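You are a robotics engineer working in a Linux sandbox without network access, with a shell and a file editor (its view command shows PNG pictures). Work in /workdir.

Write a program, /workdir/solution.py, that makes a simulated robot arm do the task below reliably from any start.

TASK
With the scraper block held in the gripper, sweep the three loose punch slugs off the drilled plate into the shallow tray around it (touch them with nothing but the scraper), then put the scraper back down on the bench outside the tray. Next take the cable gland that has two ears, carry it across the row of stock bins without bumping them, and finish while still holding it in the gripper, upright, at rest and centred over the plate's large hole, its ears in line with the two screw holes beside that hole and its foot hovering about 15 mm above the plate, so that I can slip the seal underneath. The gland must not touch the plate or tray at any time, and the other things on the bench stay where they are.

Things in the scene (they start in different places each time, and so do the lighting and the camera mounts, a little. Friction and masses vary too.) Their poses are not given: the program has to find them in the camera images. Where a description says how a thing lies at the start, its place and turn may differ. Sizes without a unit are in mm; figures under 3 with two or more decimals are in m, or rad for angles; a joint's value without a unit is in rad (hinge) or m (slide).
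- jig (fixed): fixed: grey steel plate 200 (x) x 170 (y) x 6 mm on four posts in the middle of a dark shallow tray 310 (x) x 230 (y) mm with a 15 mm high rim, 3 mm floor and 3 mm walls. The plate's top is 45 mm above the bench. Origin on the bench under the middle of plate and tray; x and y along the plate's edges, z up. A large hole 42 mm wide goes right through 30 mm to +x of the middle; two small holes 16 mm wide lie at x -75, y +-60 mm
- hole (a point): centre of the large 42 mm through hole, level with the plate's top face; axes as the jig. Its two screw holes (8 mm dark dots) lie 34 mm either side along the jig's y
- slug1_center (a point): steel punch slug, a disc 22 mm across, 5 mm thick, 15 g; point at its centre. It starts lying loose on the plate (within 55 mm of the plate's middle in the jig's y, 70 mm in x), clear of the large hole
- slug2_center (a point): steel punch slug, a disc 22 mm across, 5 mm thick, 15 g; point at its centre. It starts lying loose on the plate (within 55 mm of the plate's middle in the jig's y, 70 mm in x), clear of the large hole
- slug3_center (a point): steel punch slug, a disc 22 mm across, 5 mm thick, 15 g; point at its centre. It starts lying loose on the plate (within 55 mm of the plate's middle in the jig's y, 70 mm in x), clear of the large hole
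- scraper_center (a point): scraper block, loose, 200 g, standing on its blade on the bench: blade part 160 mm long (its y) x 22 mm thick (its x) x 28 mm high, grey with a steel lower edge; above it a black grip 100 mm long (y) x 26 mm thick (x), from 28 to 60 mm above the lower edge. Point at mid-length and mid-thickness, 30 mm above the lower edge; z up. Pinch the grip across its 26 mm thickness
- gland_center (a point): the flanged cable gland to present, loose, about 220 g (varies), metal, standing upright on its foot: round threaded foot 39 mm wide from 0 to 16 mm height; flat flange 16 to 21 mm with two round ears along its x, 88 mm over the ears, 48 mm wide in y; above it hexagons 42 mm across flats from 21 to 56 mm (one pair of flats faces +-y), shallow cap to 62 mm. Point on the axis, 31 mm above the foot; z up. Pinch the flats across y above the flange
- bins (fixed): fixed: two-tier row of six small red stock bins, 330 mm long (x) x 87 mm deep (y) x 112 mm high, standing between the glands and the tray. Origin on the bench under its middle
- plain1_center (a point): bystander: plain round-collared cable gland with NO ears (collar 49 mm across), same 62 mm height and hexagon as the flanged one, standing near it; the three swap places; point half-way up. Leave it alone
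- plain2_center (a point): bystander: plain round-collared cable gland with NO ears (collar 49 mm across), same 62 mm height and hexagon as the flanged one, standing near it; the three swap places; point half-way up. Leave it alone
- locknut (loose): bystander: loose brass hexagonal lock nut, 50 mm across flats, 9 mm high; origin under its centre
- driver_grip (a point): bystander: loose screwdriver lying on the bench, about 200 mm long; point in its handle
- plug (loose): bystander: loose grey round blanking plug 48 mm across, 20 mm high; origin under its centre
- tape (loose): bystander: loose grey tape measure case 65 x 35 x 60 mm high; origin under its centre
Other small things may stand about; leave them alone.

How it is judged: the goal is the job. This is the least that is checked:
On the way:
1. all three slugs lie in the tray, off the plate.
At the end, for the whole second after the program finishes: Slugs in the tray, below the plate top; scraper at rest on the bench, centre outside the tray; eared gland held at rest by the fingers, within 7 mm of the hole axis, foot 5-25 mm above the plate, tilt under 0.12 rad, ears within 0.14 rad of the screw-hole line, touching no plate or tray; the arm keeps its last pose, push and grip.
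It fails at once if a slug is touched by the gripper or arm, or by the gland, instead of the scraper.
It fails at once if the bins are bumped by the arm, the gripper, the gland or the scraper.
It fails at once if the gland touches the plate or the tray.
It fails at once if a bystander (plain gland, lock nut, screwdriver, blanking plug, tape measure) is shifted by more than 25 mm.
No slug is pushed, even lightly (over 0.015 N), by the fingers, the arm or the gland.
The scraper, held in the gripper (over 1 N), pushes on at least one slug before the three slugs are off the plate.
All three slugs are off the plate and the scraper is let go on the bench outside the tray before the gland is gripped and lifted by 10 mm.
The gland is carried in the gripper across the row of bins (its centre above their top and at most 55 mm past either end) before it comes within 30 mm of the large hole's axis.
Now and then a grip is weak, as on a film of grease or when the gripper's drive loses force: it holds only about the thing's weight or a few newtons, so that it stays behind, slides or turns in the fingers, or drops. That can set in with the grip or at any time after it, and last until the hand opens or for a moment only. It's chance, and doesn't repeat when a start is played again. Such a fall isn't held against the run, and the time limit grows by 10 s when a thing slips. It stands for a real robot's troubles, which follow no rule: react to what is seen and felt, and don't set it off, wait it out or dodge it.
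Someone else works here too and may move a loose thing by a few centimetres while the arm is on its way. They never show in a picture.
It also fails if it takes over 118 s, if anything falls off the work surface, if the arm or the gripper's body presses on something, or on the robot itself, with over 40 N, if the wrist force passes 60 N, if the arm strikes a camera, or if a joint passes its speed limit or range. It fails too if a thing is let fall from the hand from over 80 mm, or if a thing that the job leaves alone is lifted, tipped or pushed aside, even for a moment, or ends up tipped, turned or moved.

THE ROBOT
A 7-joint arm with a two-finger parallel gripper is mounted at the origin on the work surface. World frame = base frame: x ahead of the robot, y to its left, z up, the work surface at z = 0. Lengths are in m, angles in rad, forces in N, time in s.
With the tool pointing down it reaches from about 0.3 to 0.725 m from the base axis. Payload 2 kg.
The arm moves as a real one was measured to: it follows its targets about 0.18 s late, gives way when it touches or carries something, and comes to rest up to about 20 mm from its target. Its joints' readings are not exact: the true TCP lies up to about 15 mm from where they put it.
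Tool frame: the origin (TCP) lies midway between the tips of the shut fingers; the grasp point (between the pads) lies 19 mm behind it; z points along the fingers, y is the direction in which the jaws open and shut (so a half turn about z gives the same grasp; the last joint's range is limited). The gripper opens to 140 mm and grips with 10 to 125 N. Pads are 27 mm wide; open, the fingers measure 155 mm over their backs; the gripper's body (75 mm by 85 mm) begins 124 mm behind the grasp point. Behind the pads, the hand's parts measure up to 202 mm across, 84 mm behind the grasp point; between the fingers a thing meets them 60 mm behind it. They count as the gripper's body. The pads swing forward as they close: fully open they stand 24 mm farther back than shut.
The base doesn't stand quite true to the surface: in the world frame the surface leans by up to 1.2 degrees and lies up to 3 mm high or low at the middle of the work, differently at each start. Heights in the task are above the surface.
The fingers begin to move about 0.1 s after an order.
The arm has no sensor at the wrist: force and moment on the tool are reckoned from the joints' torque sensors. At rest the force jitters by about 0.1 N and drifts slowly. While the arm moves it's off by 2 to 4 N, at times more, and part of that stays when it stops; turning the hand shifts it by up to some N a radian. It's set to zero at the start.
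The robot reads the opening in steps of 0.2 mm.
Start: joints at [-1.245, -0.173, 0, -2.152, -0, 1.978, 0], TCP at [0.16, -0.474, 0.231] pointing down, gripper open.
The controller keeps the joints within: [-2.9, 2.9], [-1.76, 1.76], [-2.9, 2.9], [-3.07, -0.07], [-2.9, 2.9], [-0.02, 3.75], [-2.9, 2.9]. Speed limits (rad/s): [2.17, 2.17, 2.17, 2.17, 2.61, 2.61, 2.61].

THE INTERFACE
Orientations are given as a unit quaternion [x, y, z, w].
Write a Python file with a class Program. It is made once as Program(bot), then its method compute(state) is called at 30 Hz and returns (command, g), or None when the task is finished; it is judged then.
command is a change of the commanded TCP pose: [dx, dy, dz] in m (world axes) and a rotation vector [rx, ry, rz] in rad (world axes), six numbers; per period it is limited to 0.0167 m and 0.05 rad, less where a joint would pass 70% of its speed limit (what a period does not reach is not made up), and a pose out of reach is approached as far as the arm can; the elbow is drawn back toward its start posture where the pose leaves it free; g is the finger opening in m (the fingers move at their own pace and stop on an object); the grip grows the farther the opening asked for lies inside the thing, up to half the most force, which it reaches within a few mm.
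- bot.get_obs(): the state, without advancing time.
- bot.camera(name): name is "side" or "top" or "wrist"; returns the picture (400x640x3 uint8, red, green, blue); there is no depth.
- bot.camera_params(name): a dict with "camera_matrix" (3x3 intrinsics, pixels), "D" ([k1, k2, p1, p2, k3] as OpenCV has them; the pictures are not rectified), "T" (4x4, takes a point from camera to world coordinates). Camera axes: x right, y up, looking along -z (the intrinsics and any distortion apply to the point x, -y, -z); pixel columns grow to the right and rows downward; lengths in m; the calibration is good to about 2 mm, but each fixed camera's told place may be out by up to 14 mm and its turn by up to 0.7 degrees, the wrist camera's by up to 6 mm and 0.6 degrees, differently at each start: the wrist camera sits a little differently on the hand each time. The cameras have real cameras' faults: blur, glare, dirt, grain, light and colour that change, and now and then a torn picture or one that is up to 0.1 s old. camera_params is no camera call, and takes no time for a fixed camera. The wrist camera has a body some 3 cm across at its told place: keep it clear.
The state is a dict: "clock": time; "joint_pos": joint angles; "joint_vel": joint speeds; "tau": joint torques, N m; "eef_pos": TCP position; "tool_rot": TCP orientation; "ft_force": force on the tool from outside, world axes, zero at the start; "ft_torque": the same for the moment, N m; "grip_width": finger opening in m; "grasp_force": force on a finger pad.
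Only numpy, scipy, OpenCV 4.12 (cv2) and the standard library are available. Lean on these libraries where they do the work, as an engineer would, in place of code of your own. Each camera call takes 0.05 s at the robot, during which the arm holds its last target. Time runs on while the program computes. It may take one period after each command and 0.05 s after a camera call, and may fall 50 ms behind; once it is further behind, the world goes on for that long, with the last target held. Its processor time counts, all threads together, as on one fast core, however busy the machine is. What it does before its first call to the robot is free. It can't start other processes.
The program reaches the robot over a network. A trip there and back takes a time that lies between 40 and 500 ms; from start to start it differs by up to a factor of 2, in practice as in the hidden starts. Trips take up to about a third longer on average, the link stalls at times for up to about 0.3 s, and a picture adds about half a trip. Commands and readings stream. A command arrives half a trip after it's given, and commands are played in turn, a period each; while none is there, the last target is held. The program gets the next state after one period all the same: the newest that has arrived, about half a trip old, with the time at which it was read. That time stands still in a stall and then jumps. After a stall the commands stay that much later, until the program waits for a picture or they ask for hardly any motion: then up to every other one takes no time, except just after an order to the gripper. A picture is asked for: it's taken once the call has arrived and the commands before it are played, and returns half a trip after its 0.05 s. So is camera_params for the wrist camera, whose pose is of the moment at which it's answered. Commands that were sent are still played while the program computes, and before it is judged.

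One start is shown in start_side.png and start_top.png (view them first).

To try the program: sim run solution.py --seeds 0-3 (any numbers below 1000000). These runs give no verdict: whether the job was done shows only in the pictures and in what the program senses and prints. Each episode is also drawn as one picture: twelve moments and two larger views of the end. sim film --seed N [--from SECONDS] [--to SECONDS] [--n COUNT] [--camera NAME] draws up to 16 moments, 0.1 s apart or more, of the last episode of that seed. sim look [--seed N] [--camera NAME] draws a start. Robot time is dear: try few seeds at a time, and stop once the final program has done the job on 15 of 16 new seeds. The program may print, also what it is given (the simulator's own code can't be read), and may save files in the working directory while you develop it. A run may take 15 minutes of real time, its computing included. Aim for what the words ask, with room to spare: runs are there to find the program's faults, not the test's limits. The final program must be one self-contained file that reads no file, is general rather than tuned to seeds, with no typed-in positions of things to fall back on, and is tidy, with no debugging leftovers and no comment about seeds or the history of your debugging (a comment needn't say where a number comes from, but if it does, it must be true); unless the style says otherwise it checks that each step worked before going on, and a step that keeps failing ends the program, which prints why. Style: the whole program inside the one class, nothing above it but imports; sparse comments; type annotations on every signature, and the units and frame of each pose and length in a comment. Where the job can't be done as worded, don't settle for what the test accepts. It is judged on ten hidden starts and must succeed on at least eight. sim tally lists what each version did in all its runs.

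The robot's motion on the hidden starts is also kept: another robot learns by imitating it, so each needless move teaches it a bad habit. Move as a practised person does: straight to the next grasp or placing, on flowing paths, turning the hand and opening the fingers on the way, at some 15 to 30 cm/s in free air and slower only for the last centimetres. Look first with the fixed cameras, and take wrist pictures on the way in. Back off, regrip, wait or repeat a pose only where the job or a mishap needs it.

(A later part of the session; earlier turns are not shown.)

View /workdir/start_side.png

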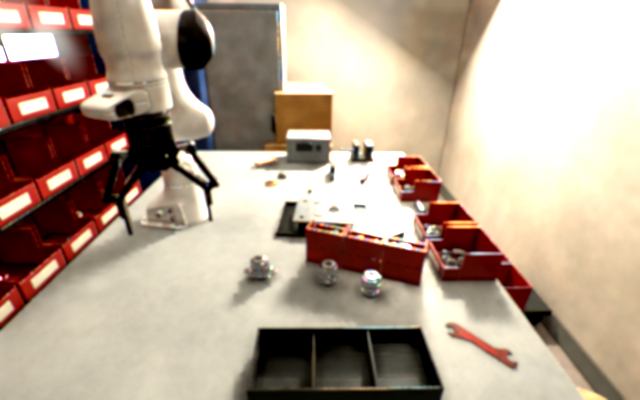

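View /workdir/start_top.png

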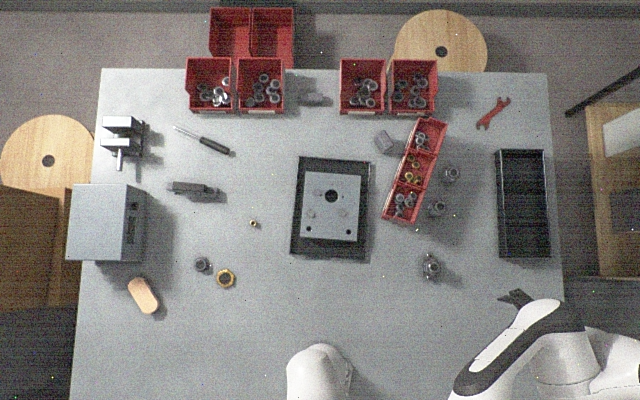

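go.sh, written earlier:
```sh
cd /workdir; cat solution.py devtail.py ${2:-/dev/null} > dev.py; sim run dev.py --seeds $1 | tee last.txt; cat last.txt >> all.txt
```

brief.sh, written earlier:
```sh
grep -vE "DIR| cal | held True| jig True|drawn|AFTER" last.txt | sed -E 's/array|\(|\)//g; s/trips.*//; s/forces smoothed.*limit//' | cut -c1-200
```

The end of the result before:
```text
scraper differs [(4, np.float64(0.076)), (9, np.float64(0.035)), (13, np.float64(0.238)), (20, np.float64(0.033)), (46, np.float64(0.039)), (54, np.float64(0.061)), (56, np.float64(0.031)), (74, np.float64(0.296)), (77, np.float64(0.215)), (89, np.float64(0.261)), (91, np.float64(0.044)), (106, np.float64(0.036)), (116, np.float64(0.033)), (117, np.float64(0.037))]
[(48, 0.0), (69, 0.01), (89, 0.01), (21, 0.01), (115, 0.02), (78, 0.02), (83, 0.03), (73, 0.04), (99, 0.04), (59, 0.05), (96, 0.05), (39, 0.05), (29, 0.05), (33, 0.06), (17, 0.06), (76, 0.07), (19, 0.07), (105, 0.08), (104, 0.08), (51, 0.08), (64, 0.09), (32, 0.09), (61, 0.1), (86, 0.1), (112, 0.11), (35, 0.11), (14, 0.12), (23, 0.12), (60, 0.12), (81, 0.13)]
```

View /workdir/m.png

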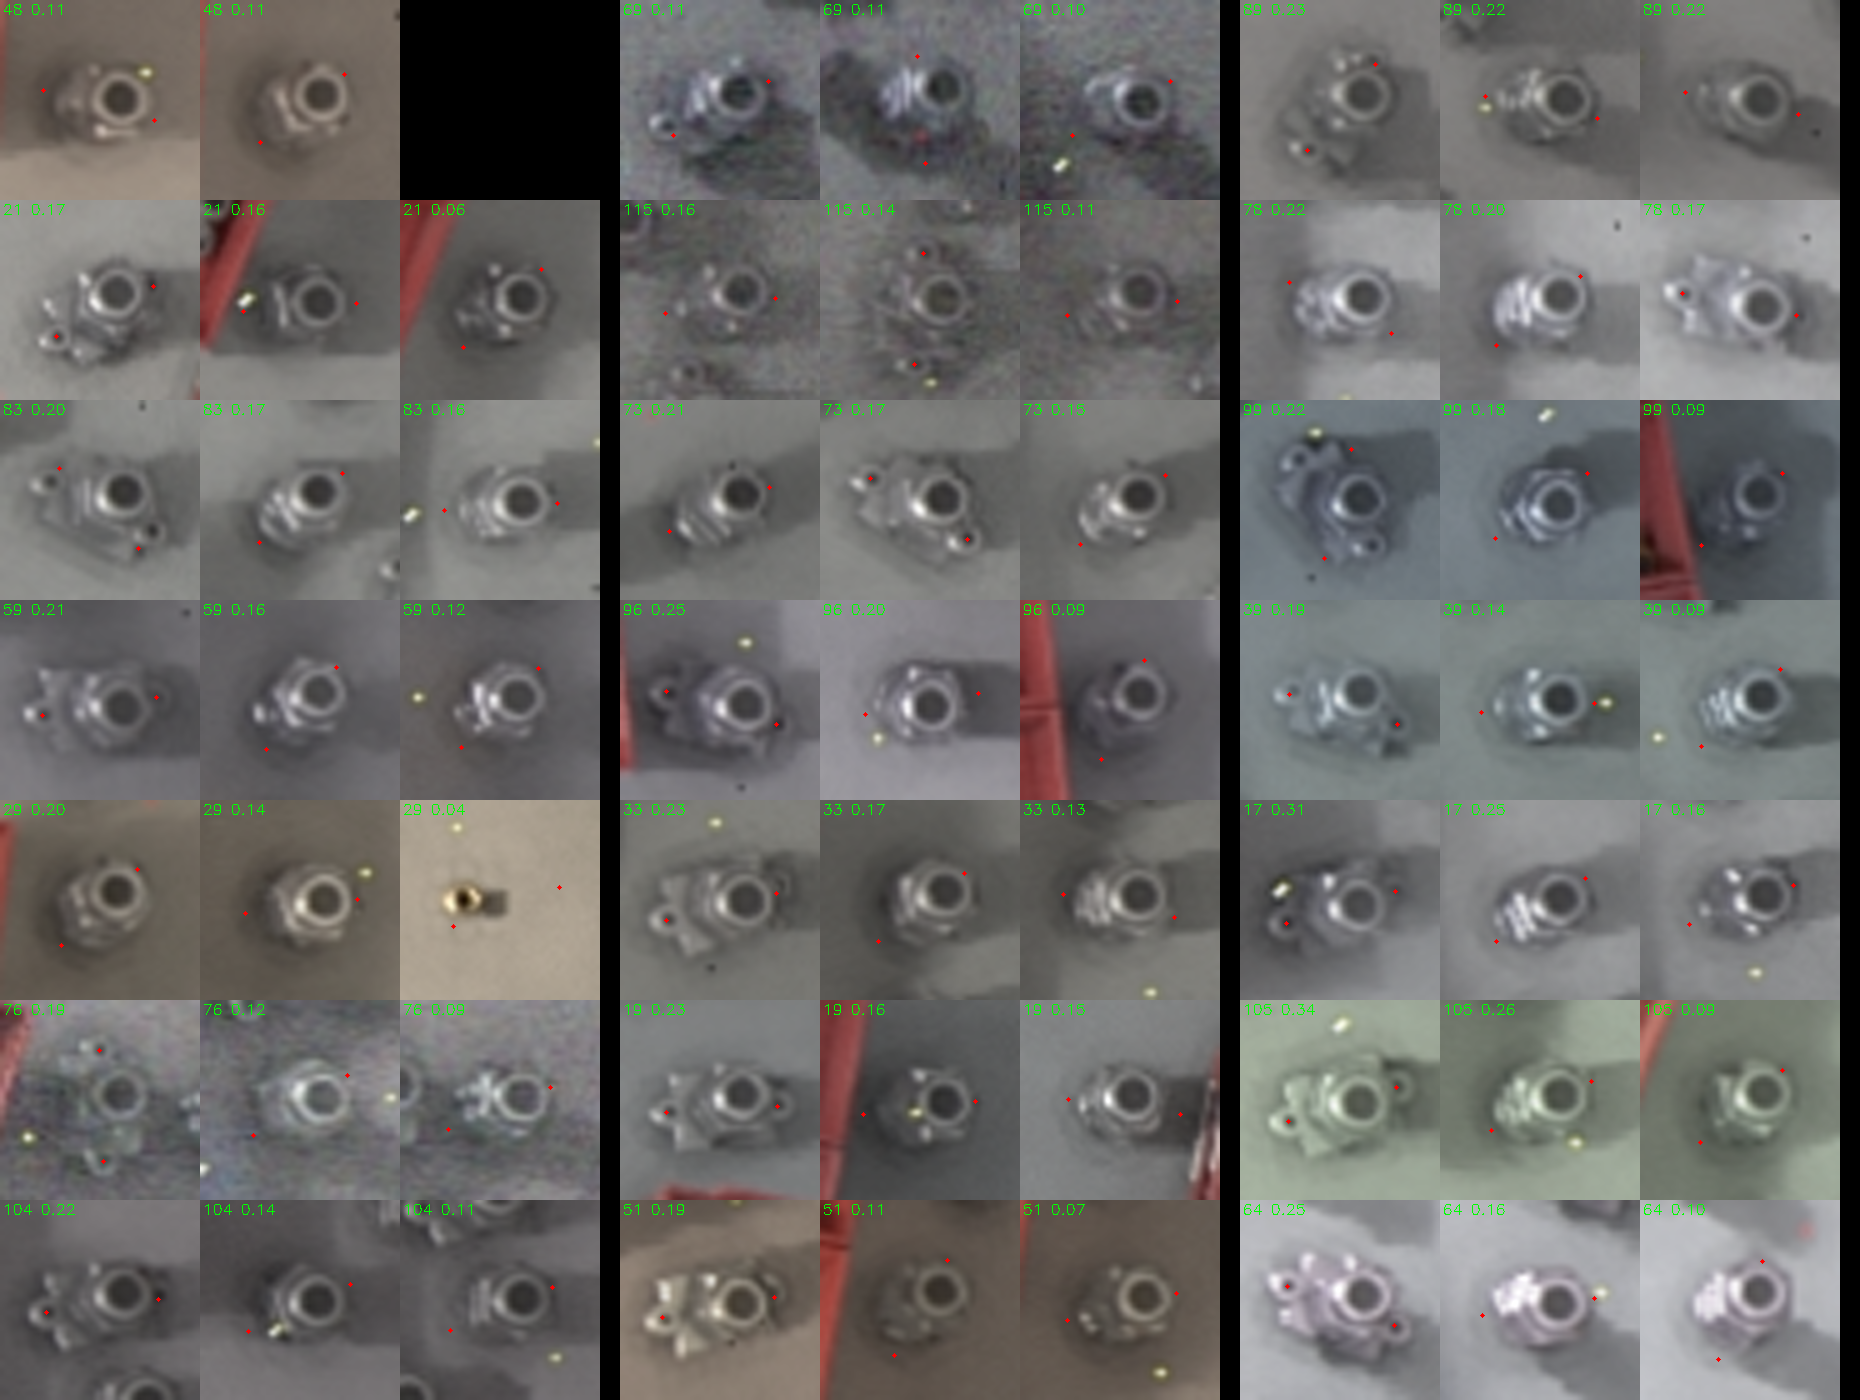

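```bash
cd /workdir && sed -n 1,560p solution.py
```

```bash
cd /workdir && sed -n 561,1200p solution.py
```

```bash
cd /workdir && cat devtail.py go.sh brief.sh ed.py t12.py rp.py ends.py; ls; sim tally | tail -20
```

```text
from collections import deque
from collections.abc import Callable, Generator
from types import SimpleNamespace as Record
from typing import Any

import cv2
import numpy as np
from numpy import ndarray
from scipy import fft, ndimage
from scipy.spatial import ConvexHull
from scipy.spatial.transform import Rotation


class Program:
    """Sweeps the slugs off the plate with the scraper, then holds the eared gland over the large hole.

    Units: m, rad, s, N. "World" is the base frame as the joint readings give it.
    A pose is a 4x4 matrix, thing to world unless noted; a thing's origin is under its middle, z up.
    A stance is a TCP pose in the world: [x, y, z, tilt about x, tilt about y, yaw], fingers down at zero tilt.
    A twist, spread or sigma is [x, y, z, rx, ry, rz] in the thing's own frame.
    """

    Steps = Generator[ndarray, None, Any]

    class Failed(Exception):
        pass

    class Slipped(Exception):
        pass

    class Blocked(Exception):
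        pass

    DT = 1 / 30  # s
    FAST, SLOW, SWEEP, ACCEL = 0.28, 0.07, 0.10, 0.7  # m/s, m/s, m/s, m/s^2
    DOWN = np.diag([1.0, -1, -1, 1])  # half turn about x
    PLATE = (0.100, 0.085, 0.045)  # m, jig frame: half length, half width, top
    HOLES = ((0.030, 0.0, 0.021), (-0.075, 0.060, 0.008), (-0.075, -0.060, 0.008),
             (0.030, 0.034, 0.004), (0.030, -0.034, 0.004))  # m, jig frame: x, y, radius
    BINS = (0.165, 0.0435, 0.112)  # m, bins frame: half length, half depth, top
    WIDTH = {"scraper": 0.026, "gland": 0.042}  # m, between the pads
    OPENING = {"scraper": 0.062, "gland": 0.066}  # m, between the pads on the way in
    TIP_HEIGHT = {"scraper": 0.032, "gland": 0.027}  # m, TCP above the thing's underside when gripped
    LOOK_HEIGHT = {"scraper": 0.115, "gland": 0.14}  # m, TCP above the thing's underside for the last picture
    FIRM = 40  # N on a pad
    HOVER = 0.015  # m, gland's foot above the plate

    def __init__(self, bot: Any) -> None:
        cv2.setNumThreads(1)
        self.bot = bot
        self.rng = np.random.default_rng(0)
        self.models = self.build_models()
        self.opening = 0.14  # m
        self.held = None
        self.in_hand = np.eye(4)  # held thing to tool
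        self.weak, self.heed_grip = 0, True
        self.lean = np.eye(4)  # the surface's tilt in the world
        self.swept = False
        self.homes = {}
        self.trips = []  # s
        self.loads = deque(maxlen=5)  # N and N m, world axes
        self.script = self.job()

    def compute(self, state: dict) -> tuple[ndarray, float] | None:
        self.state = state
        try:
            return next(self.script), self.opening
        except StopIteration:
            print("Done: the gland hovers over the large hole.")
        except (self.Failed, self.Blocked, self.Slipped) as reason:
            print(f"Stopped: {reason}.")
        return None

    # The job

    def job(self) -> Steps:
        self.want = self.stance(self.tool(), 0.0)
        self.sent, self.bias = self.want.copy(), np.zeros(6)
        self.history = deque([self.sent] * 60, maxlen=60)
        self.read_at, self.pressing = -1.0, 0
        self.look_around()
        yield from self.work_with("scraper", self.clear_plate)
        yield from self.work_with("gland", self.present_gland)

    def work_with(self, name: str, work: Callable[[], Steps]) -> Steps:
        for _ in range(5):
            try:
                if self.held:
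                    yield from self.regrip(self.homes[name])
                if not self.held:
                    yield from self.take(name)
                yield from work()
                return
            except self.Slipped as mishap:
                print(f"Mishap: {mishap}.")
                yield from self.halt(name)
        raise self.Failed(f"the {name} keeps slipping")

    def look_around(self) -> None:
        self.wrist_params = self.bot.camera_params("wrist")
        self.mount = np.linalg.inv(self.tool()) @ self.wrist_params["T"] @ self.DOWN  # wrist camera to tool
        self.top_params = self.bot.camera_params("top")
        self.top_eye = self.top_params["T"] @ self.DOWN
        for _ in range(4):
            if self.calibrate_wrist():
                break
        else:
            raise self.Failed("the wrist camera does not show the fingertips")
        for attempt in range(3):
            if self.survey(self.top_view(thorough=attempt > 0)):
                return
        raise self.Failed("the top camera does not show the jig, bins, scraper and glands")

    def clear_plate(self) -> Steps:
        if not self.swept:
            yield from self.sweep_slugs()
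            self.swept = True
        yield from self.put_down(self.homes["scraper"])

    def take(self, name: str) -> Steps:
        find, yaw_for = (self.find_scraper, self.scraper_yaw) if name == "scraper" else (self.find_gland, self.gland_yaw)
        searching = False
        for _ in range(9):
            guess = self.guesses[name][0]
            height = guess[2, 3] + self.LOOK_HEIGHT[name] + 0.09 * searching
            look = np.r_[guess[:2, 3], height, 0, 0, yaw_for(guess)]
            yield from self.move(self.route(look, max(0.175, height)), opening=0.11)
            pose = find((yield from self.wrist_view()), guess, searching)
            if pose is None:
                print(f"The {name} is not where expected: looking wider.")
                if searching:
                    self.guesses[name].append(self.guesses[name].pop(0))
                searching = True
            elif searching or np.linalg.norm(pose[:2, 3] - look[:2]) > 0.07:
                searching = False
            elif (yield from self.grasp(name, pose, yaw_for(pose))):
                return
        raise self.Failed(f"could not find the {name} standing and grip it")

    def scraper_yaw(self, pose: ndarray) -> float:
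        return self.pick_yaw(self.heading(pose) + np.pi / 2, pose, self.sweep_yaw(), self.jig)

    def sweep_yaw(self) -> float:
        # The blade lies along the jig's y, with the wrist camera on the side away from the scraper's place.
        return self.nearest(self.heading(self.jig) + self.home_side * np.pi / 2, self.azimuth(self.jig), 2 * np.pi)

    def blade_at(self, x: float, y: float, height: float) -> ndarray:
        # Stance with the middle of the blade's edge at the jig's x and y, a height above the plate.
        blade, yaw = self.jig @ self.frame(x, y, self.PLATE[2] + height), self.sweep_yaw()
        options = [self.stance(blade @ self.frame(yaw=a) @ np.linalg.inv(self.in_hand), yaw) for a in (0, np.pi)]
        return min(options, key=lambda s: abs(s[5] - yaw))

    def sweep_slugs(self) -> Steps:
        aside, direction = 0.055 * self.home_side, -1
        yield from self.move(self.route(self.blade_at(0.02, aside, 0.055), self.jig[2, 3] + 0.14))
        slugs, left = yield from self.inspect_plate()
        self.place_top_finds()
        for _ in range(5):
            yield from self.stroke(slugs, direction, len(slugs) >= left)
            yield from self.move([(self.raised(self.want + self.error() * np.eye(6)[2], 0.025), self.FAST, 0.015),
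                                  (self.blade_at(direction * 0.07, aside, 0.06), self.FAST, 0)])
            slugs, left = yield from self.inspect_plate()
            if left and not slugs:
                yield from self.move([(self.blade_at(-direction * 0.01, aside, 0.06), self.FAST, 0)])
                slugs, left = yield from self.inspect_plate()
            if not slugs:
                return
            print(f"{len(slugs)} slug(s) still on the plate: sweeping again.")
            direction = 1 if max(x for x, _ in slugs) > 0.075 else -1
        raise self.Failed("slugs stay on the plate")

    def stroke(self, slugs: list[ndarray], direction: int, all_seen: bool) -> Steps:
        # m, jig frame: the blade lands behind the slugs and stops with its face past the plate's edge.
        edge = self.PLATE[0]
        behind = max([-direction * x + 0.036 for x, _ in slugs] + [0 if slugs and all_seen else edge])
        x = -direction * min(behind, edge + 0.004)
        ys = [y for _, y in slugs] + ([] if slugs and all_seen else [-0.05, 0.05])
        y = np.clip((min(ys) + max(ys)) / 2, -0.015, 0.015)
        start = self.blade_at(x, y, 0)
        yield from self.land([(self.raised(start, 0.022), self.FAST, 0.02)], start, 0.018)
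        depth = self.want[2] - start[2]
        yield from self.scrape([(self.blade_at(direction * (edge - 0.025), y, depth), self.SWEEP, 0),
                                (self.blade_at(direction * (edge + 0.002), y, depth), 0.06, 0)])
        if self.state["grasp_force"] < self.FIRM:
            print("Mishap: the grip on the scraper went weak on the plate.")
            inside = self.blade_at(direction * (edge - 0.03), y, 0)
            inside[2] = self.state["eef_pos"][2]
            yield from self.move([(inside, self.SLOW, 0)], press=True)
            place = self.jig @ self.frame(direction * (edge - 0.03), y, self.PLATE[2])
            yield from self.release()
            if not (yield from self.grip_at("scraper", place, self.want[5])):
                raise self.Slipped("the scraper was not gripped again")
        self.heed_grip = True

    def land(self, route: list[tuple[ndarray, float, float]], contact: ndarray, depth: float) -> Steps:
        # Aims a depth (m) past the expected contact stance, and further until the contact is felt.
        free = deque([np.median(self.loads, axis=0)], maxlen=20)
        for want in self.plan(route + [(self.raised(contact, -depth), self.SLOW, 0)]):
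            near = want[2] < contact[2] + 0.003
            self.heed_grip &= not near
            yield from self.step(want, press=near)
            if self.state["eef_pos"][2] > contact[2] + 0.012:
                free.append(self.loads[-1])
        self.rest = np.median(free, axis=0)
        wait = round(self.lag() / self.DT)
        for k in range(wait + 45):
            if self.push()[2] > 3.5 or (k > wait and self.weak):
                return
            yield from self.step(self.raised(self.want, -0.0004 * (k > wait)), press=True)
        raise self.Slipped(f"the {self.held} gives way in the fingers")

    def scrape(self, route: list[tuple[ndarray, float, float]]) -> Steps:
        # Presses with about 11 N and tips the blade until that force acts near its middle.
        plan, trim = self.plan(route), np.zeros(6)
        deepest = self.error()[2] - 0.018  # m
        across = self.jig[:2, 0]
        for want in np.vstack([plan, plan[[-1] * 4]]):
            push = self.push()
            if np.linalg.norm(push[:2]) > 20:
                print("The blade is stuck: lifting it.")
                self.want = self.want + self.error()
                return
            lever = (push[3:5] + 0.2 * np.array([-push[1], push[0]])) @ across  # N m about the jig's x, at the blade
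            trim[3:5] = (trim[3:5] + 0.004 * across * (lever - np.clip(lever, -0.3, 0.3))).clip(-0.035, 0.035)
            trim[2] = np.clip(trim[2] + 4e-5 * (push[2] - 11), min(0, deepest), 0.012)
            if self.weak:
                trim[2] = min(trim[2] + 0.002, self.state["eef_pos"][2] - want[2] - 0.001)
            yield from self.step(want + trim, press=True)

    def push(self) -> ndarray:
        return np.median(self.loads, axis=0) - self.rest

    def inspect_plate(self) -> Steps:
        # The slugs seen on the plate (m, jig frame), and how many are not seen in the tray.
        view = yield from self.locate_work()
        view.noise = 0.6 * max(0.5, view.grain)
        left = max(0, 3 - self.count_in_tray(view))
        return self.find_slugs(view, 0.42 if left else 0.7), left

    def locate_work(self) -> Steps:
        for attempt in range(4):
            view = yield from self.wrist_view()
            if not self.find_held(view):
                if attempt:
                    raise self.Slipped(f"the {self.held} has shifted in the fingers")
            elif self.find_jig(view):
                return view
        raise self.Failed("the wrist camera does not show the plate")

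    def put_down(self, home: Record) -> Steps:
        self.heed_grip = False
        target = self.stance(home.pose @ np.linalg.inv(self.in_hand), home.yaw)
        cruise = self.jig[2, 3] + (0.135 if self.held == "scraper" else 0.22)
        approach = self.route(self.raised(target, 0.015), cruise, True) if self.want[2] > target[2] + 0.02 else []
        try:
            yield from self.land(approach, target, 0.011)
        except self.Slipped:
            if not self.held:
                raise
        yield from self.release()

    def present_gland(self) -> Steps:
        yield from self.cross_bins()
        yield from self.hover()

    def gland_yaw(self, pose: ndarray) -> float:
        # The flats across y, unless only another pair leaves the hand room.
        turns = np.array([0, np.pi / 3, -np.pi / 3])
        room = np.array([self.clearance(pose @ self.frame(yaw=a)) for a in turns])
        turn = turns[0 if room[0] > 0.010 else np.argmax(room)]
        return self.pick_yaw(self.heading(pose) + turn, pose, self.heading(self.jig) + np.pi / 2 + turn, self.jig, True)

    def clearance(self, pose: ndarray) -> float:
        # m, level distance from the open fingers, gripping at the pose, to the bins and the other glands.
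        hand = pose @ self.frame(z=self.TIP_HEIGHT["gland"]) @ self.DOWN
        pads, links = (self.apply(hand, np.vstack(self.hand_parts(self.OPENING["gland"])[k::2])) for k in (0, 1))
        points = np.vstack([pads, links[links[:, 2] - pose[2, 3] < self.BINS[2] + 0.02]])
        room = [np.linalg.norm(pads[:, :2] - other[:2, 3], axis=1).min() - 0.025 for other in self.bystanders
                if np.linalg.norm(other[:2, 3] - pose[:2, 3]) > 0.045]
        return min([self.bins_gap(points).min(), *room])

    def bins_gap(self, points: ndarray) -> ndarray:
        beyond = np.abs(self.apply(np.linalg.inv(self.bins), points)[:, :2]) - self.BINS[:2]
        return np.linalg.norm(beyond.clip(0), axis=1) + beyond.max(1).clip(None, 0)

    def gland_at(self, height: float, yaw: float) -> ndarray:
        # Stance with the gland's foot at a height above the large hole, ears along the jig's y, yaw near the given one.
        foot = self.jig @ self.frame(self.HOLES[0][0], 0, self.PLATE[2] + height)
        options = [self.stance(foot @ self.frame(yaw=a) @ np.linalg.inv(self.in_hand), self.azimuth(self.jig))
                   for a in (np.pi / 2, -np.pi / 2)]
        return min(options, key=lambda s: abs(s[5] - yaw) + 10 * (abs(s[5] - self.azimuth(self.jig)) > 2.65))

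    def cross_bins(self) -> Steps:
        start = self.want.copy()
        end = self.gland_at(0.05, start[5] + self.azimuth(self.jig) - np.arctan2(start[1], start[0]))
        cruise = self.jig[2, 3] + self.BINS[2] + self.TIP_HEIGHT["gland"] + 0.05
        a, b = self.apply(np.linalg.inv(self.bins), np.array([start[:3], end[:3]]))[:, :2]
        away = a - a.clip(-np.array(self.BINS[:2]), self.BINS[:2])
        gap = np.linalg.norm(away)
        shy = np.r_[self.bins[:2, :2] @ away / gap * np.clip(0.07 - gap, 0, 0.015), np.zeros(4)]
        route = [(self.raised(start, 0.015), self.SLOW, 0.005), (self.raised(start + shy, 0.06), self.FAST, 0.02),
                 (self.raised(start + shy, cruise - start[2]), self.FAST, 0.045)]
        across = a[1] * b[1] < 0
        along = a[0] + (b[0] - a[0]) * a[1] / (a[1] - b[1]) if across else a[0]
        if abs(along) > self.BINS[0] - 0.02 or not across:
            via = [np.clip(along, 0.03 - self.BINS[0], self.BINS[0] - 0.03), 0 if across else -np.sign(b[1]) * 0.04, 0]
            via = self.apply(self.bins, np.array([via]))[0]
            share = np.linalg.norm(via[:2] - start[:2])
            share /= share + np.linalg.norm(via[:2] - end[:2])
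            route.append((np.r_[via[:2], cruise, start[3:] + share * (end[3:] - start[3:])], self.FAST, 0.04))
        last = route[-1][0]
        top = self.raised(end, cruise - end[2])
        spare = np.clip(self.bins_gap(end[None, :3])[0] - 0.11, 0, 0.06)
        top[:2] += spare * (last[:2] - end[:2]) / np.linalg.norm(last[:2] - end[:2])
        yield from self.move(route + [(top, self.FAST, 0.045), (end, 0.2, 0)])

    def hover(self) -> Steps:
        for attempt in range(8):
            before = self.in_hand
            yield from self.locate_work()
            creep = self.untwist(np.linalg.inv(before) @ self.in_hand)
            if attempt and (np.linalg.norm(creep[:3]) > 0.004 or np.linalg.norm(creep[3:]) > 0.05):
                raise self.Slipped("the gland creeps in the fingers")
            target = self.gland_at(self.HOVER, self.want[5])
            error = target - self.want
            if np.linalg.norm(error[:2]) < 0.0035 and abs(error[2]) < 0.0035 and np.linalg.norm(error[3:]) < 0.045 and not self.weak:
                return
            yield from self.move([(target, 0.1, 0)])
            yield from self.settle(0.002, 2.0)
        raise self.Failed("the gland does not settle over the hole")

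    # Gripping

    def grasp(self, name: str, pose: ndarray, yaw: float) -> Steps:
        target = np.r_[pose[:2, 3], pose[2, 3] + self.TIP_HEIGHT[name], 0, 0, yaw]
        above = self.raised(target, max(0.055, self.want[2] - target[2] - 0.025))
        self.opening = self.OPENING[name]
        try:
            yield from self.move([(above, 0.2, 0.02), (self.raised(target, 0.03), 0.2, 0), (target, self.SLOW, 0)], guard=9)
        except self.Blocked:
            print(f"The fingers met something on the way to the {name}: looking again.")
        else:
            if (yield from self.grip_at(name, pose, yaw)):
                if name == "gland" or not self.in_box(pose[None, :3, 3], self.jig, 0.19, 0.15)[0]:
                    self.homes[name] = Record(pose=self.tool() @ self.in_hand, yaw=yaw)
                return True
        yield from self.move([(self.raised(self.want, above[2] - self.want[2]), 0.2, 0)])
        return False

    def grip_at(self, name: str, pose: ndarray, yaw: float) -> Steps:
        target = np.r_[pose[:2, 3], pose[2, 3] + self.TIP_HEIGHT[name], 0, 0, yaw]
        if np.linalg.norm(target - self.want) > 0.001:
            yield from self.move([(target, self.SLOW, 0)])
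        yield from self.pause(0.15)
        if np.linalg.norm(self.error()[:2]) > 0.005:
            yield from self.settle(0.004, 1.2)
        for _ in range(round((self.lag() + 0.8) / self.DT)):
            self.opening = max(self.opening - 0.005, self.WIDTH[name] - 0.02)
            yield from self.step(self.want)
            if self.state["grasp_force"] > self.FIRM:
                break
        if self.state["grasp_force"] > self.FIRM and abs(self.state["grip_width"] + 0.002 - self.WIDTH[name]) < 0.003:
            self.held, self.gripped_with = name, self.tool()
            self.weak, self.heed_grip = 0, True
            self.seat(pose)
            return True
        print(f"The grip on the {name} is not firm: taking it again.")
        self.opening = self.OPENING[name]
        yield from self.pause(0.3)
        return False

    def seat(self, pose: ndarray) -> None:
        # The pads centre the thing and turn its faces parallel to them; its pitch stays as it stood.
        upright = self.DOWN @ np.linalg.inv(self.gripped_with) @ pose
        turn = self.heading(upright)
        turn = self.nearest(np.pi / 2, turn, np.pi) if self.held == "scraper" else self.nearest(0, turn, np.pi / 3)
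        self.in_hand = self.DOWN @ self.frame(upright[0, 3], 0, upright[2, 3], turn)
        self.seated = self.in_hand
        self.set_pitch()

    def set_pitch(self) -> None:
        up = self.gripped_with[:3, :3].T @ self.lean[:3, 2]
        miss = np.cross(self.in_hand[:3, 2], up)[1]
        self.in_hand = self.in_hand.copy()
        self.in_hand[:3, :3] = Rotation.from_rotvec([0, miss, 0]).as_matrix() @ self.in_hand[:3, :3]

    def regrip(self, home: Record) -> Steps:
        name = self.held
        yield from self.put_down(home)
        if not (yield from self.grip_at(name, home.pose, home.yaw)):
            self.lost_at = home.pose
            yield from self.halt(name)

    def halt(self, name: str) -> Steps:
        # Stops to feel whether the thing is still held; if not, clears it and notes where to look for it.
        self.heed_grip = False
        try:
            yield from self.pause(self.lag() if self.held else 0)
        except self.Slipped as mishap:
            print(f"Mishap: {mishap}.")
        if self.held:
            return
        x, y = self.lost_at[:2, 3]
        on_plate = self.in_box(self.lost_at[None, :3, 3], self.jig, *self.PLATE[:2])[0]
        guess = self.frame(x, y, self.jig[2, 3] + on_plate * self.PLATE[2], self.heading(self.lost_at))
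        self.guesses[name] = [guess, self.homes[name].pose]
        self.opening = self.OPENING[name]
        yield from self.move([(self.raised(self.want, max(0.0, guess[2, 3] + 0.115 - self.want[2])), 0.2, 0)])

    def check_grip(self) -> None:
        name = self.held
        if self.state["grip_width"] < self.WIDTH[name] - 0.008:
            self.held, self.lost_at = None, self.tool() @ self.in_hand
            raise self.Slipped(f"the {name} slipped out of the fingers")
        self.weak = self.weak + 1 if self.state["grasp_force"] < self.FIRM else 0
        lifting = np.linalg.norm(self.state["eef_pos"] - self.gripped_with[:3, 3]) < 0.04
        if self.heed_grip and self.weak >= (2 if lifting else 12):
            raise self.Slipped(f"the grip on the {name} went weak")

    def release(self) -> Steps:
        name, self.lost_at, self.held = self.held, self.tool() @ self.in_hand, None
        relief = np.clip(self.error()[2] - 0.002, 0, 0.02)
        for k in range(45):
            if k >= 3:
                self.opening = self.OPENING[name]
            yield from self.step(self.raised(self.want, relief / 5 * (k < 5)), press=True)
            if self.state["grip_width"] > self.WIDTH[name] + 0.004:
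                return
        raise self.Failed("the gripper does not open")

    # Motion

    def tool(self) -> ndarray:
        pose = np.eye(4)
        pose[:3, :3] = Rotation.from_quat(self.state["tool_rot"]).as_matrix()
        pose[:3, 3] = self.state["eef_pos"]
        return pose

    def stance(self, tool: ndarray, near_yaw: float) -> ndarray:
        up = tool @ self.DOWN
        axis = np.cross([0, 0, 1], up[:3, 2])
        tilt = axis / np.sinc(np.arccos(min(1.0, up[2, 2])) / np.pi)
        yaw = self.heading(Rotation.from_rotvec(-tilt).as_matrix() @ up[:3, :3])
        return np.r_[tool[:3, 3], tilt[:2], self.nearest(yaw, near_yaw, 2 * np.pi)]

    @staticmethod
    def attitude(stance: ndarray) -> Rotation:
        return Rotation.from_rotvec([stance[3], stance[4], 0]) * Rotation.from_rotvec([0, 0, stance[5]])

    @staticmethod
    def raised(stance: ndarray, height: float) -> ndarray:
        return stance + np.array([0, 0, height, 0, 0, 0])

    def error(self) -> ndarray:
        return self.stance(self.tool(), self.want[5]) - self.want

    def pick_yaw(self, line: float, at: ndarray, then: float, then_at: ndarray, either_way: bool = False) -> float:
        # Of the two yaws along a line, the one that turns the last joint least now and for the next step.
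        now = self.want[5] - np.arctan2(self.want[1], self.want[0])
        first = self.nearest(line - self.azimuth(at), 0, np.pi) + np.pi * np.array([-1, 0, 1])
        later = self.nearest(then - self.azimuth(then_at), 0, 2 * np.pi) + np.pi * np.array([-1, 0, 1] if either_way else [0])
        first, later = first[np.abs(first) < 2.5], later[np.abs(later) < 2.65]
        cost = (0.7 if np.linalg.norm(at[:2, 3] - self.want[:2]) > 0.1 else 3) * np.abs(first - now) + np.abs(first[:, None] - later).min(1)
        return float(first[np.argmin(cost)] + self.azimuth(at))

    def lag(self) -> float:
        return float(np.median(self.trips)) + 0.22

    def step(self, want: ndarray, press: bool = False) -> Steps:
        # The arm's offset from its delayed targets is learnt as it goes and taken off the next ones.
        self.pressing = round(self.lag() / self.DT) + 6 if press else max(0, self.pressing - 1)
        if self.state["clock"] > self.read_at:
            self.read_at = self.state["clock"]
            self.loads.append(np.r_[self.state["ft_force"], self.state["ft_torque"]])
            age = min(round(self.lag() / self.DT), 45)
            past = np.array(self.history)[-age - 9:3 - age]
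            past = np.linspace(past[:-1], past[1:], 6).reshape(-1, 6)
            offsets = self.stance(self.tool(), past[-1, 5]) - past
            offset = offsets[np.argmin(np.linalg.norm((offsets - self.bias) * [1, 1, 1, 0.2, 0.2, 0.2], axis=1))]
            gain = 0.12 / (1 + np.linalg.norm((past[-1] - past[0])[[0, 1, 2, 5]] * [1, 1, 1, 0.2]) / 0.03)
            self.bias += gain * (offset - self.bias).clip(-0.02, 0.02) * ([1, 1, 0, 0, 0, 1] if self.pressing else 1)
        sent = want - self.bias
        command = np.r_[sent[:3] - self.sent[:3], (self.attitude(sent) * self.attitude(self.sent).inv()).as_rotvec()]
        self.want, self.sent = want, sent
        self.history.append(sent)
        yield command
        if self.held:
            self.check_grip()

    def pause(self, seconds: float, press: bool = False) -> Steps:
        for _ in range(round(seconds / self.DT)):
            yield from self.step(self.want, press)

    def settle(self, tolerance: float, timeout: float) -> Steps:
        for _ in range(round(timeout / self.DT)):
            if np.linalg.norm(self.error()[:3]) < tolerance:
                return
            yield from self.step(self.want)

    def move(self, route: list[tuple[ndarray, float, float]], press: bool = False, guard: float = 30,
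             opening: float | None = None) -> Steps:
        # Route rows: stance, speed on the way to it (m/s), radius by which its corner is rounded (m).
        rest = np.median(self.loads, axis=0) if self.loads else np.zeros(6)
        for want in self.plan(route):
            if opening is not None and want[2] > 0.13:
                self.opening = opening
            yield from self.step(want, press)
            push = (np.median(self.loads, axis=0) - rest)[:3]
            if push[2] > guard or np.linalg.norm(push) > 35:
                self.want = self.want + self.error()
                raise self.Blocked("the hand met an obstacle")

    def plan(self, route: list[tuple[ndarray, float, float]]) -> ndarray:
        corners = [self.want] + [r[0] for r in route]
        path, limits = [corners[0][None]], [[0.0]]
        t = np.linspace(0, 1, 41)[1:, None]
        for k, (corner, speed, radius) in enumerate(route):
            after = corners[min(k + 2, len(route))]
            entry, leave = (corner + (other - corner) * min(0.5, radius / (np.linalg.norm((other - corner)[:3]) + 1e-9))
                            for other in (corners[k], after))
            path += [path[-1][-1] + t * (entry - path[-1][-1]), (1 - t) ** 2 * entry + 2 * t * (1 - t) * corner + t ** 2 * leave]
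            limits += [np.full(40, speed), np.full(40, min(speed, max(0.1, np.sqrt(1.2 * radius))) if radius else speed)]
        path, limits = np.vstack(path), np.concatenate(limits)
        d = np.diff(path, axis=0)
        last_joint = d[:, 5] - np.diff(np.arctan2(path[:, 1], path[:, 0]))
        ds = np.max([np.linalg.norm(d[:, :3], axis=1), 0.22 * np.linalg.norm(d[:, 3:], axis=1), 0.19 * np.abs(last_joint)], axis=0)
        s = np.r_[0, np.cumsum(ds + 1e-9)]
        grid = np.linspace(0, s[-1], 300)
        v2 = limits[np.searchsorted(s, grid).clip(0, len(s) - 1)] ** 2
        v2[[0, -1]] = 0
        speed = np.sqrt((v2 + 2 * self.ACCEL * np.abs(grid[:, None] - grid)).min(1))
        times = np.r_[0, np.cumsum(2 * np.diff(grid) / (speed[1:] + speed[:-1]))]
        progress = np.interp(np.arange(-4 * self.DT, times[-1] + 5 * self.DT, self.DT), times, grid)
        progress = np.convolve(progress, np.ones(5) / 5, "valid")[1:]
        return np.array([np.interp(progress, s, column) for column in path.T]).T

    def route(self, target: ndarray, cruise: float, straight_down: bool = False) -> list[tuple[ndarray, float, float]]:
        # Up, across at the cruise height (m, world z) and down, bending round the robot's base.
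        start = self.want.copy()
        span = target[:2] - start[:2]
        length = np.linalg.norm(span)
        route = []
        if length > 0.06:
            cruise = max(cruise, target[2])
            if start[2] < cruise - 0.02:
                route += [(self.raised(start, 0.012), self.SLOW, 0)] if self.held and start[2] < 0.06 else []
                route.append((self.raised(start, min(cruise - start[2], 0.1)), self.FAST, 0.04))
            first = route[-1][0] if route else start
            arrival = self.raised(target, cruise - target[2])
            if not straight_down:
                arrival[:2] -= span / length * min(cruise - target[2], 0.25 * length)
            share = np.clip(-start[:2] @ span / length ** 2, 0.3, 0.7)
            middle = first + share * (arrival - first)
            middle[:2] *= max(1, 0.38 / np.linalg.norm(middle[:2]))
            middle[2] = max(middle[2], cruise)
            route += [(middle, self.FAST, 0.25), (arrival, self.FAST, 0.05)]
        elif target[2] > start[2] + 0.02:
            route.append((self.raised(start, 0.8 * (target[2] - start[2])), self.FAST, 0.015))
        return route + [(target, self.FAST, 0)]
```

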